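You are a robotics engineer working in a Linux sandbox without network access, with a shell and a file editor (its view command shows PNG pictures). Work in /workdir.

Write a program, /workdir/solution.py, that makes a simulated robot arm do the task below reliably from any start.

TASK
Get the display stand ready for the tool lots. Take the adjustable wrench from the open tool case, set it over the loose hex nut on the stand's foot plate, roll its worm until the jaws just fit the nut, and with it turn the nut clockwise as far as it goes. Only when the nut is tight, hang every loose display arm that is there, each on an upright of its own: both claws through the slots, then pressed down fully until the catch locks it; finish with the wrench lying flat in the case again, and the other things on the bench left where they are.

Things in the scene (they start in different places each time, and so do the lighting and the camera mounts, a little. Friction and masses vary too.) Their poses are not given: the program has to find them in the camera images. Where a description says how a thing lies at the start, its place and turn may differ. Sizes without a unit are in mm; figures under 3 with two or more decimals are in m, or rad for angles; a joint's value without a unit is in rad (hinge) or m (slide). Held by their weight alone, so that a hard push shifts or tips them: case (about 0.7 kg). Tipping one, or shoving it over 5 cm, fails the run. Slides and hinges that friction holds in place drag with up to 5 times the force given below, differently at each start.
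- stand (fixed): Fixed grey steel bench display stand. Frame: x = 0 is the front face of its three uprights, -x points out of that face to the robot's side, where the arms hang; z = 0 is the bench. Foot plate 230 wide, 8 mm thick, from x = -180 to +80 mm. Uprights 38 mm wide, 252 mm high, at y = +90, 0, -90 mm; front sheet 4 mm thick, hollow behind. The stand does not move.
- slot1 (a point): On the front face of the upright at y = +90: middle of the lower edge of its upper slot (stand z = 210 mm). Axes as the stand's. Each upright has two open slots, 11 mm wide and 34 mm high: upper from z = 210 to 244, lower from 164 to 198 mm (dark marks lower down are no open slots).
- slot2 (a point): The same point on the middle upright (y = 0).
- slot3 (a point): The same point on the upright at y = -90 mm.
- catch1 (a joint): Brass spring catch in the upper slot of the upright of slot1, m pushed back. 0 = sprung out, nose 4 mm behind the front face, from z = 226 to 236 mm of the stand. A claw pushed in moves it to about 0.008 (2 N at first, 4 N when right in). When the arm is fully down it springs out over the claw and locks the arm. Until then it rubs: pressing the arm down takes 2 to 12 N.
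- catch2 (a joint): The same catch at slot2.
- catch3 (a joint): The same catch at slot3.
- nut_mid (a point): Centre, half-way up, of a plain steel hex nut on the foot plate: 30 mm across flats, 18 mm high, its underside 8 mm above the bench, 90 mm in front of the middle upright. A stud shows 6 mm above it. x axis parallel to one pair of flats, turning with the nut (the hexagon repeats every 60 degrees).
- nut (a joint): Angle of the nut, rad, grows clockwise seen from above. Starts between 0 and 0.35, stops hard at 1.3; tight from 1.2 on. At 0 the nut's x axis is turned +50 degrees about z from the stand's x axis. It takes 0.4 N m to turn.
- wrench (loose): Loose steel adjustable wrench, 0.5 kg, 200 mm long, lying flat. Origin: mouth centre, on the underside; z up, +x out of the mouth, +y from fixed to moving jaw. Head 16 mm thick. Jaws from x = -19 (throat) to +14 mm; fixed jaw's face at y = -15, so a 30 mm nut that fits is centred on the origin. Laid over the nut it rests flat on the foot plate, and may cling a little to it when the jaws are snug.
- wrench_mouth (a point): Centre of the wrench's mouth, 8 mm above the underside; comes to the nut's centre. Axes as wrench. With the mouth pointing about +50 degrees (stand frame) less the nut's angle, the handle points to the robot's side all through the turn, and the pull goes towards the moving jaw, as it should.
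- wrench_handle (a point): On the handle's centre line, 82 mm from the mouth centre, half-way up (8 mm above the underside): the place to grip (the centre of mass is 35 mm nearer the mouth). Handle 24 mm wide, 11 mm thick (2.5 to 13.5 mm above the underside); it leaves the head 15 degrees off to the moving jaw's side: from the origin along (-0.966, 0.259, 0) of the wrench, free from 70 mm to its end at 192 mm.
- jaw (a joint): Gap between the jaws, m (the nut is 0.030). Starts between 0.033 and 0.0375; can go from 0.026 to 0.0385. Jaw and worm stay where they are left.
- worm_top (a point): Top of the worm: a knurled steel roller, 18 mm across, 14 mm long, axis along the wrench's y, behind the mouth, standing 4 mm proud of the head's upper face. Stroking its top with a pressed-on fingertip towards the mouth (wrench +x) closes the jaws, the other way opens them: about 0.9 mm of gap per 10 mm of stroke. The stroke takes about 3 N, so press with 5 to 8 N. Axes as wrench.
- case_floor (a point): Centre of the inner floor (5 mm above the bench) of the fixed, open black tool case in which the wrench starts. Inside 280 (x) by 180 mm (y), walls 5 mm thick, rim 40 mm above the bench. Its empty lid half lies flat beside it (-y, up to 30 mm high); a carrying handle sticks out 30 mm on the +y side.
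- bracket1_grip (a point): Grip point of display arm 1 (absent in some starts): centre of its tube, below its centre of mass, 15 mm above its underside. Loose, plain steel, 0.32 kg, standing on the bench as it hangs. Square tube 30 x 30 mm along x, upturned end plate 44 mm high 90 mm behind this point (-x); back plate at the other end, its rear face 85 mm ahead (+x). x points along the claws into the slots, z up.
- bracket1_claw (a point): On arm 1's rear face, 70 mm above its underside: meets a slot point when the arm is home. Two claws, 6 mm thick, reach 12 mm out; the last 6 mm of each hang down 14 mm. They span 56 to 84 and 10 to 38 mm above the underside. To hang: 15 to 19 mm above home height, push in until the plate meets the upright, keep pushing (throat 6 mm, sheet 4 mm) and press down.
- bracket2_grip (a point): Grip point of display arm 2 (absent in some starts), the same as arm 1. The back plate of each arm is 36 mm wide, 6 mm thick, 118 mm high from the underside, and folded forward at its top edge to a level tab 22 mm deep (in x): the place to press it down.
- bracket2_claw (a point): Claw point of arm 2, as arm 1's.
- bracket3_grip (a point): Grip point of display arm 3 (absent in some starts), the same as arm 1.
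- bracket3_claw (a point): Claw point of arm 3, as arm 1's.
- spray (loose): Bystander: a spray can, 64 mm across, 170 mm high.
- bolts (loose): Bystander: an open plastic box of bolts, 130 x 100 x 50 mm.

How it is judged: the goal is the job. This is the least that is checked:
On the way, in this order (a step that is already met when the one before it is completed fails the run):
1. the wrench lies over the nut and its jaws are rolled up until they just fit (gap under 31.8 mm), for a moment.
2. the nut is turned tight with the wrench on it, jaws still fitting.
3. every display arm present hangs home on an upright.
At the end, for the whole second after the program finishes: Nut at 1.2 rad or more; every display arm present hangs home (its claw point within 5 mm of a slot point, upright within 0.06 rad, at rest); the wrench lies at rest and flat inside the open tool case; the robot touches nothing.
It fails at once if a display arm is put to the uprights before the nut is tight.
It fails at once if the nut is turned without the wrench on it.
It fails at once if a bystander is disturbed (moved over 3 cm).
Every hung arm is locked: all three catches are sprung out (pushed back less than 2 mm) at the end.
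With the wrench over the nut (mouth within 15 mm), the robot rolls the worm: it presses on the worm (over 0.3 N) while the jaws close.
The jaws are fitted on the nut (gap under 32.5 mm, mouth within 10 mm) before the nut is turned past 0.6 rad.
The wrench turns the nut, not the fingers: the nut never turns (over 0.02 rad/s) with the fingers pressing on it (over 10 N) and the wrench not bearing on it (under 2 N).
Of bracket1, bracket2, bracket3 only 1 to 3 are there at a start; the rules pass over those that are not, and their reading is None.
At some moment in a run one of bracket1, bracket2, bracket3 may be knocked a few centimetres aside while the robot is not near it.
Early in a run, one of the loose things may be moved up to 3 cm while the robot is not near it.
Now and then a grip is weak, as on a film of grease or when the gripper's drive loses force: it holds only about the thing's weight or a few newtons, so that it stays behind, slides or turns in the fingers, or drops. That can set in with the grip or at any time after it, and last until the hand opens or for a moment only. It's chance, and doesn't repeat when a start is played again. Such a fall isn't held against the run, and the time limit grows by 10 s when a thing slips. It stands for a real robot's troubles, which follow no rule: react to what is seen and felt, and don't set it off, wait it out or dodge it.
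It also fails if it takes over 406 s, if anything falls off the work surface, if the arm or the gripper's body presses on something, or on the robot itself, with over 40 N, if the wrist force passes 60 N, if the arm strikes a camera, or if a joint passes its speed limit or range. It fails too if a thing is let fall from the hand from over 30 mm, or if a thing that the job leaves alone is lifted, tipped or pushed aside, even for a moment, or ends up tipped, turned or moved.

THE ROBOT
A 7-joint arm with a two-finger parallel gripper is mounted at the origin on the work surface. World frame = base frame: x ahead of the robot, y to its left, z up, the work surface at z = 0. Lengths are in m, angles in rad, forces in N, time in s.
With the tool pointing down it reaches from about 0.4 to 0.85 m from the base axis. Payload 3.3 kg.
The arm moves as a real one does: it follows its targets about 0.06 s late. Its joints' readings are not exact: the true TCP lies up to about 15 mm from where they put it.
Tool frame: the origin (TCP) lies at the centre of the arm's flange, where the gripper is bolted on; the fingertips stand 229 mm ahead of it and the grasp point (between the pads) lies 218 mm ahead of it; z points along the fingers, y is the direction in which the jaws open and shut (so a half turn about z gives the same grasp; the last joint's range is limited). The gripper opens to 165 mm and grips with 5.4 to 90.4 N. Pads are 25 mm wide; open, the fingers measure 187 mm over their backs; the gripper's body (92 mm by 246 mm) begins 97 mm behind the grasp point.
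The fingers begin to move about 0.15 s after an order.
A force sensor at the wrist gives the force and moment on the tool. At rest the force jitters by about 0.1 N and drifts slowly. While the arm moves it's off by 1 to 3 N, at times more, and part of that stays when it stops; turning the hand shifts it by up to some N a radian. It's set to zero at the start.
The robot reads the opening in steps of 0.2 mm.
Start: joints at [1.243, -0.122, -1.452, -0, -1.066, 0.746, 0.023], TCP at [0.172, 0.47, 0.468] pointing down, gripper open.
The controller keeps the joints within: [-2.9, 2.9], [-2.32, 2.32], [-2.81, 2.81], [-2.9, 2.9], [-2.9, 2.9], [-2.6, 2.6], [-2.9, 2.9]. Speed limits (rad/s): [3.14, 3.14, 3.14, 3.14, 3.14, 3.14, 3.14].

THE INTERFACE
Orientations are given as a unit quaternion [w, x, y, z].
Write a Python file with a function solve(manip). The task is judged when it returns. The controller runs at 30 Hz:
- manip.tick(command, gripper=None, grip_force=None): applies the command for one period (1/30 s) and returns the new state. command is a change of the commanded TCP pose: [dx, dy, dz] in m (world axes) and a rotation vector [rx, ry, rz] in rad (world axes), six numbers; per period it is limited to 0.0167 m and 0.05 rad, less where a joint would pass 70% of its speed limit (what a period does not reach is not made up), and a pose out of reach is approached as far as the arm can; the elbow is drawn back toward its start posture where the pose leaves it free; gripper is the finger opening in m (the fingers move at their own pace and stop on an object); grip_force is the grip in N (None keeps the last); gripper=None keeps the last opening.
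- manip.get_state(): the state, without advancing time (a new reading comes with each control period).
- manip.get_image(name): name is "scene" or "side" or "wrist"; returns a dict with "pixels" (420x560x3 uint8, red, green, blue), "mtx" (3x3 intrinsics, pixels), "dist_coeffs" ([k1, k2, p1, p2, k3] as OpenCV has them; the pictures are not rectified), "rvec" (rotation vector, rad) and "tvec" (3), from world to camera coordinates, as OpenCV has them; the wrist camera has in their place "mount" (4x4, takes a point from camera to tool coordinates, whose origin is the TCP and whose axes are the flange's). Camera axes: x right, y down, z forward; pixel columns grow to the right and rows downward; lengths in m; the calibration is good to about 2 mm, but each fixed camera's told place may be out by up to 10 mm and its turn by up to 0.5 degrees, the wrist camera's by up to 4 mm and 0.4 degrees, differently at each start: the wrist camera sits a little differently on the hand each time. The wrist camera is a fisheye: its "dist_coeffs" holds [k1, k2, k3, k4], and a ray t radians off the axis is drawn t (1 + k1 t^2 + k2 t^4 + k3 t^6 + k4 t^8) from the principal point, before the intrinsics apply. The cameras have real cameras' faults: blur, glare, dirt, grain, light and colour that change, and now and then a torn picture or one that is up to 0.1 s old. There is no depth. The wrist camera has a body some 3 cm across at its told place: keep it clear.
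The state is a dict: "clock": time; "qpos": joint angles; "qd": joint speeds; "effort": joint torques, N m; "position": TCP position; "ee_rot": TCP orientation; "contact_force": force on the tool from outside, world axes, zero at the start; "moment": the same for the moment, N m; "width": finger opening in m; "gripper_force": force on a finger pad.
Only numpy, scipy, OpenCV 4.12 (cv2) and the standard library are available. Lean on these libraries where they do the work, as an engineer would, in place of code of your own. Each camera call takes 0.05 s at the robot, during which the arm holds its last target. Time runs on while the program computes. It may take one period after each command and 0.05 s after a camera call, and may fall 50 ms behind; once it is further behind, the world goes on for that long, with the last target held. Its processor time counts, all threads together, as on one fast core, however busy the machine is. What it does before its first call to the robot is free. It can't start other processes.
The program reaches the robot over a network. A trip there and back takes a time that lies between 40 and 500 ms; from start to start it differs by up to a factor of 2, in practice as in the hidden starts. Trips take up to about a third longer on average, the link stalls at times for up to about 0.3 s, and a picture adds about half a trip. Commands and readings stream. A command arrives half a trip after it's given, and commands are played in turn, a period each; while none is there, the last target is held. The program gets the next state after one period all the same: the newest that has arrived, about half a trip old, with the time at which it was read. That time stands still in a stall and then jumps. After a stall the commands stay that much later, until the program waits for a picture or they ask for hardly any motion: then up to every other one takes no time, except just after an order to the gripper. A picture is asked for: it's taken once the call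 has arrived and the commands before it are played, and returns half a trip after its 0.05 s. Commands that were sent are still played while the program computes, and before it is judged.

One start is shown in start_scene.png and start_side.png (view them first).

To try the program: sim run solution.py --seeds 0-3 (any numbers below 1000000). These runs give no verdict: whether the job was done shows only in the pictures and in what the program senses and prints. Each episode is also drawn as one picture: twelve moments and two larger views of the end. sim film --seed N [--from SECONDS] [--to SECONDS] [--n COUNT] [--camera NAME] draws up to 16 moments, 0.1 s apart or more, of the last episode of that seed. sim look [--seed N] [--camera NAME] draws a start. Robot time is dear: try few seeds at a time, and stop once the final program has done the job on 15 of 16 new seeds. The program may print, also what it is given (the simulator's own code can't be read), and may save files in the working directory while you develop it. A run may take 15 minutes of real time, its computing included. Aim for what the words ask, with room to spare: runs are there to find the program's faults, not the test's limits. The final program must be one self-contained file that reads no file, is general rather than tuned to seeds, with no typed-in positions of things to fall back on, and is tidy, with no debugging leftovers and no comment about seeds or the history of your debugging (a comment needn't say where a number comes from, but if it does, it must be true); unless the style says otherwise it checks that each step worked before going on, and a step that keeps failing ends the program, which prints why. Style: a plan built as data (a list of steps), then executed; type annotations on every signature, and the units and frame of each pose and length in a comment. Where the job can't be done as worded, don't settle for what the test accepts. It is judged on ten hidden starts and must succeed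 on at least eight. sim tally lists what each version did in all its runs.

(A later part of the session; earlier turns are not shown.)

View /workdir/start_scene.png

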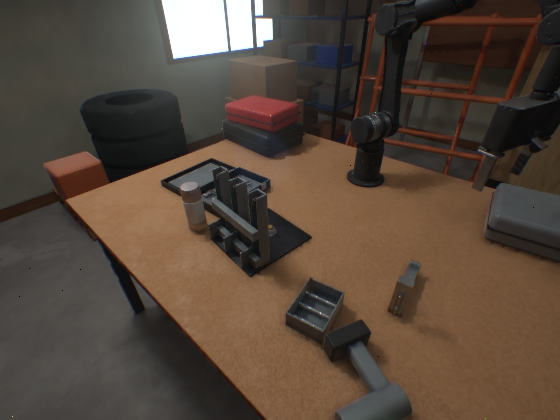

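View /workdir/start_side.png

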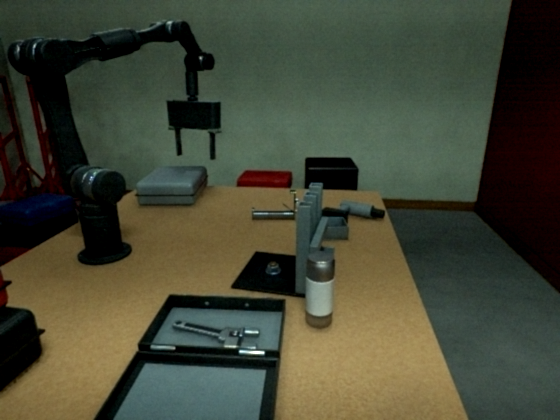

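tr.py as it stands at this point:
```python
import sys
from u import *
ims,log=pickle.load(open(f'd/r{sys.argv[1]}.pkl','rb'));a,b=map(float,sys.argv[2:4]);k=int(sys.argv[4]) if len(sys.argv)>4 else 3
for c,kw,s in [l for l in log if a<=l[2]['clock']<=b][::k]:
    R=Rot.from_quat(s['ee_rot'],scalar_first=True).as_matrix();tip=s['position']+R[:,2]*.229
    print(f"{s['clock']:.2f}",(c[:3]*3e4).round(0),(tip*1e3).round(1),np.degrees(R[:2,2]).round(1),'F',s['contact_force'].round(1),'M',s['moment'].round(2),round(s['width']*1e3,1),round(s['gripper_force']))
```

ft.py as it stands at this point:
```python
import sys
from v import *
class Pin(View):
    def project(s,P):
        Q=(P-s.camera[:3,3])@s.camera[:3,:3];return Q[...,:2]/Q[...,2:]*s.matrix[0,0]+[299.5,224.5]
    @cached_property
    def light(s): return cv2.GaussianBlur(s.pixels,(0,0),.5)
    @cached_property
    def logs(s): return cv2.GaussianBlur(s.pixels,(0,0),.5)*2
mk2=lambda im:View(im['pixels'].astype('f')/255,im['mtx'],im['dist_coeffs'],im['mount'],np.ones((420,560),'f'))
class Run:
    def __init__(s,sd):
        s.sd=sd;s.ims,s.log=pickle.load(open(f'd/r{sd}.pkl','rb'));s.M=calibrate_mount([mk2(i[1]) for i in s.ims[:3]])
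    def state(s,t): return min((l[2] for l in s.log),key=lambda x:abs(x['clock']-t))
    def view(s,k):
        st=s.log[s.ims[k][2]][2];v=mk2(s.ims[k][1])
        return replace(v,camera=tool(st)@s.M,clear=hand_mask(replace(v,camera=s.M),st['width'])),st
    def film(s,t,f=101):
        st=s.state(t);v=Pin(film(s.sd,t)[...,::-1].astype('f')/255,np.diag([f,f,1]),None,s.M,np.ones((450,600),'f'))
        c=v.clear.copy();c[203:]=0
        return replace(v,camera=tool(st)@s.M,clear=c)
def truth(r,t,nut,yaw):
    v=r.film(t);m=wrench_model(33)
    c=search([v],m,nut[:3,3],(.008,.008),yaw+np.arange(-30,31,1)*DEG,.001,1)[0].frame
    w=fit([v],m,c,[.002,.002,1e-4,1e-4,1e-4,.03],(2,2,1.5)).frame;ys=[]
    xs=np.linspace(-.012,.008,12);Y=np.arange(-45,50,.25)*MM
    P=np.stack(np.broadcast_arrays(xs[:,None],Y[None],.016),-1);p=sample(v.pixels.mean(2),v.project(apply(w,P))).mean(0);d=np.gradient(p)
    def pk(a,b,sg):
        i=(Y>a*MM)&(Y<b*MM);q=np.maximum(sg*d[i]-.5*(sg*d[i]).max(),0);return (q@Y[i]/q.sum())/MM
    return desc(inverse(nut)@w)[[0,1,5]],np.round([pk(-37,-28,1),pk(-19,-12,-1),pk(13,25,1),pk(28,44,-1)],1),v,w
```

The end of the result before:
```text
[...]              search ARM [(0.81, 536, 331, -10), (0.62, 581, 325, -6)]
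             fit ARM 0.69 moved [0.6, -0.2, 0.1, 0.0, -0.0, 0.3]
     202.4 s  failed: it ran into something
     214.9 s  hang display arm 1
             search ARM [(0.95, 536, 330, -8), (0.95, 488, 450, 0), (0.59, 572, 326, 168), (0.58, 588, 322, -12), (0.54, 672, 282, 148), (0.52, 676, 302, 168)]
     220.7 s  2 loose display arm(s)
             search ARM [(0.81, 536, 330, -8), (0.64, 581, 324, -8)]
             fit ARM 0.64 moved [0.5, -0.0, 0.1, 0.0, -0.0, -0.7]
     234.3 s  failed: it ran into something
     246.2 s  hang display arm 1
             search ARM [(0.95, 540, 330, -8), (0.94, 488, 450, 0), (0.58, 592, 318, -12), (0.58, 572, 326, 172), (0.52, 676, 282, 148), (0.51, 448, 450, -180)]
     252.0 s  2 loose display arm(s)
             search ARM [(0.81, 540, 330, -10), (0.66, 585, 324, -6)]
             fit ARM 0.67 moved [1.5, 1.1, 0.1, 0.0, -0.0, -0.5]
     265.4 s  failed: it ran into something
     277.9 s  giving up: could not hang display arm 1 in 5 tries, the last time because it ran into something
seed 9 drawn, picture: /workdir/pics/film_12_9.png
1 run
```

```bash
cd /workdir; cat > gp.py <<'E'
from ft import *
def gapshots(sd,nutxy,z,items):
    r=Run(sd);nut=pose((*nutxy,z));o=[]
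    for t,y in items:
        a,b,v,w=truth(r,t,nut,y*DEG);print(t,a,b,'inner',(b[2]-b[1]).round(1),'outer',(b[3]-b[0]).round(1))
        X,Y=np.meshgrid(np.arange(-60,30,.2),np.arange(45,-45,-.2))
        im=(cv2.remap(v.pixels,v.project(apply(w,np.stack([X,Y,0*X+16],-1)*MM)).astype('f'),None,cv2.INTER_CUBIC).clip(0,1)*255).astype('u1')[...,::-1].copy()
        for k in range(25,450,25): im[k,::6]=(0,0,255)
        o.append(lab(im,t))
    cv2.imwrite('m.png',tile(o,4))
E
sed -i 's/m=wrench_model(33)/m=WRENCH/; s/np.arange(-30,31,1)/np.arange(-14,15,1)/' ft.py; sed -i 's/^def mk(/def mk_old(/' v.py
python3 -c "
from gp import *
gapshots(9,(.588,-.049),.015,[(55.5,46),(58.5,33),(62.5,39),(65,25),(67,0),(69.5,-14),(71.5,-22),(73.4,-29)])"; python3 tr.py 9 145 149.2 4
```

View /workdir/m.png

```text
55.5 [ 1.7  2.4 52.2] [-31.7 -14.2  16.7  35.8] inner 30.9 outer 67.5
58.5 [ 2.3  2.6 34.2] [-31.6 -14.3  16.4  36. ] inner 30.7 outer 67.6
62.5 [ 0.3  0.6 41.5] [-31.6 -14.   19.6  35.5] inner 33.6 outer 67.1
65 [ 1.1  1.4 31.6] [-31.3 -13.7  17.   36.3] inner 30.7 outer 67.6
67 [0.7 1.6 5.6] [-31.4 -14.4  18.9  36.3] inner 33.3 outer 67.7
69.5 [  0.6   2.  -12.6] [-31.1 -15.1  19.   36.8] inner 34.1 outer 67.9
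71.5 [  0.9   2.  -23.1] [-31.  -15.5  19.5  36.7] inner 35.0 outer 67.7
73.4 [  1.2   1.8 -29.8] [-30.8 -15.3  19.6  36.7] inner 34.9 outer 67.5
145.01 [ 0.  0. -9.] [ 635.1 -134.3  291.5] [-0.2  0. ] F [ 0.2 -1.5 -0.3] M [-0.02  0.04 -0.01] 12.0 0
145.16 [  0.   0. -51.] [ 660.9 -131.6  289.2] [0. 0.] F [ 0.5  0.2 -0.2] M [-0.05 -0.08 -0.01] 10.0 0
145.29 [  0.   0. -37.] [ 671.4 -128.1  288. ] [-0.  0.] F [ 0.8  1.4 -1.1] M [ 0.16 -0.15 -0.01] 10.0 0
145.44 [0. 0. 0.] [ 671.7 -128.4  286. ] [0. 0.] F [ 0.  -0.9 -0. ] M [-0.03  0.   -0.01] 10.0 0
145.56 [0. 0. 0.] [ 671.4 -128.5  279.4] [-0.1  0. ] F [-1.  -0.8 -1.1] M [-0.03  0.   -0.01] 10.0 0
145.71 [0. 0. 0.] [ 671.  -128.5  276. ] [-0.1  0. ] F [-0.4  0.2 -0.9] M [-0.01  0.02 -0.01] 10.0 0
145.83 [0. 0. 0.] [ 671.3 -128.5  276.9] [0. 0.] F [-0.3 -0.3 -0.4] M [-0.02  0.01 -0.01] 10.0 0
145.96 [  0.   0. -22.] [ 671.4 -128.5  277.1] [0.1 0. ] F [-0.6 -0.2 -0.5] M [-0.02  0.01 -0.01] 10.0 0
146.06 [  0.   0. -22.] [ 671.5 -128.6  277.1] [0.1 0. ] F [-0.5 -0.3 -0.7] M [-0.01  0.   -0.02] 10.0 0
146.24 [  0.   0. -22.] [ 671.4 -128.6  276.9] [0.1 0. ] F [-0.6 -0.5  0.1] M [-0.04 -0.02 -0.02] 10.0 0
146.37 [  0.   0. -22.] [ 670.6 -128.4  274.4] [-0.  0.] F [-0.7 -0.2 -0.7] M [-0.03  0.01 -0.02] 10.0 0
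146.51 [0. 0. 0.] [ 670.8 -128.4  270.9] [-0.  0.] F [-0.4 -0.  -0.9] M [-0.03 -0.02 -0.01] 10.0 0
146.64 [0. 0. 0.] [ 671.  -128.3  268. ] [-0.  0.] F [-0.7 -0.7 -0.3] M [-0.04  0.01 -0.01] 10.0 0
146.78 [0. 0. 0.] [ 670.9 -128.3  266.5] [-0.  0.] F [-0.4 -0.3 -0.8] M [-0.03  0.01 -0.02] 10.0 0
146.91 [0. 0. 0.] [ 671.2 -128.3  266.8] [0. 0.] F [-0.7 -0.1 -0.9] M [-0.02  0.01 -0.01] 10.0 0
147.04 [ 0.  0. -8.] [ 671.3 -128.4  266.9] [0. 0.] F [-0.5 -0.3 -0.9] M [-0.03  0.02 -0.01] 10.0 0
147.18 [ 0.  0. -8.] [ 671.4 -128.3  266.9] [0.1 0. ] F [-0.5 -0.1 -0.6] M [-0.03  0.01 -0.  ] 10.0 0
147.31 [ 0.  0. -8.] [ 671.  -128.3  266.3] [0. 0.] F [-0.7 -0.2 -0.6] M [-0.02  0.01 -0.01] 10.0 0
147.44 [ 0.  0. -8.] [ 670.9 -128.3  265.7] [0. 0.] F [-0.7 -0.1  2. ] M [-0.01  0.06 -0.02] 10.0 1
147.57 [ 0.  0. -8.] [ 670.9 -128.3  265.5] [0. 0.] F [-0.6 -0.1  5.1] M [ 0.01  0.05 -0.  ] 10.0 3
147.71 [ 0.  0. -8.] [ 670.9 -128.3  265.5] [ 0.1 -0. ] F [-0.5  0.   7.7] M [ 0.02  0.04 -0.01] 10.0 4
147.84 [ 0.  0. -8.] [ 670.9 -128.3  265.5] [ 0.2 -0. ] F [-1.4  0.  10.1] M [ 0.08  0.18 -0.01] 10.0 5
147.97 [ 0.  0. -8.] [ 670.9 -128.3  265.3] [ 0.2 -0. ] F [-1.8  0.  12.6] M [ 0.11  0.29 -0.01] 10.0 7
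148.08 [ 0.  0. -2.] [ 670.9 -128.4  265.3] [ 0.2 -0. ] F [-2.1  0.  13.9] M [ 0.12  0.4  -0.01] 10.0 7
148.24 [ 0.  0. -2.] [ 671.  -128.3  265.2] [ 0.3 -0. ] F [-2.8  0.1 17.2] M [ 0.19  0.55 -0.01] 10.0 9
148.38 [ 0.  0. -2.] [ 671.  -128.3  265.1] [ 0.4 -0.1] F [-3.3 -0.  18.8] M [ 0.23  0.64 -0.01] 10.0 10
148.50 [ 0.  0. -2.] [ 671.  -128.3  265.2] [ 0.4 -0.1] F [-3.2  0.  18.9] M [ 0.22  0.64 -0.  ] 10.0 10
148.63 [0. 0. 0.] [ 671.  -128.3  265.2] [ 0.4 -0.1] F [-3.4 -0.  19.5] M [ 0.21  0.68 -0.01] 10.0 10
148.77 [0. 0. 0.] [ 671.  -128.3  265.1] [ 0.4 -0.1] F [-3.4  0.2 19.7] M [0.25 0.69 0.  ] 10.0 10
148.90 [0. 0. 0.] [ 671.  -128.3  265.1] [ 0.4 -0.1] F [-3.5  0.3 20.2] M [ 0.26  0.71 -0.  ] 10.0 10
149.03 [0. 0. 0.] [ 671.  -128.3  265.1] [ 0.4 -0.1] F [-3.6  0.2 20. ] M [ 0.25  0.7  -0.01] 10.0 10
149.17 [0. 0. 0.] [ 671.  -128.3  265.1] [ 0.4 -0.1] F [-3.5  0.3 20.2] M [ 0.24  0.73 -0.01] 10.0 10
```

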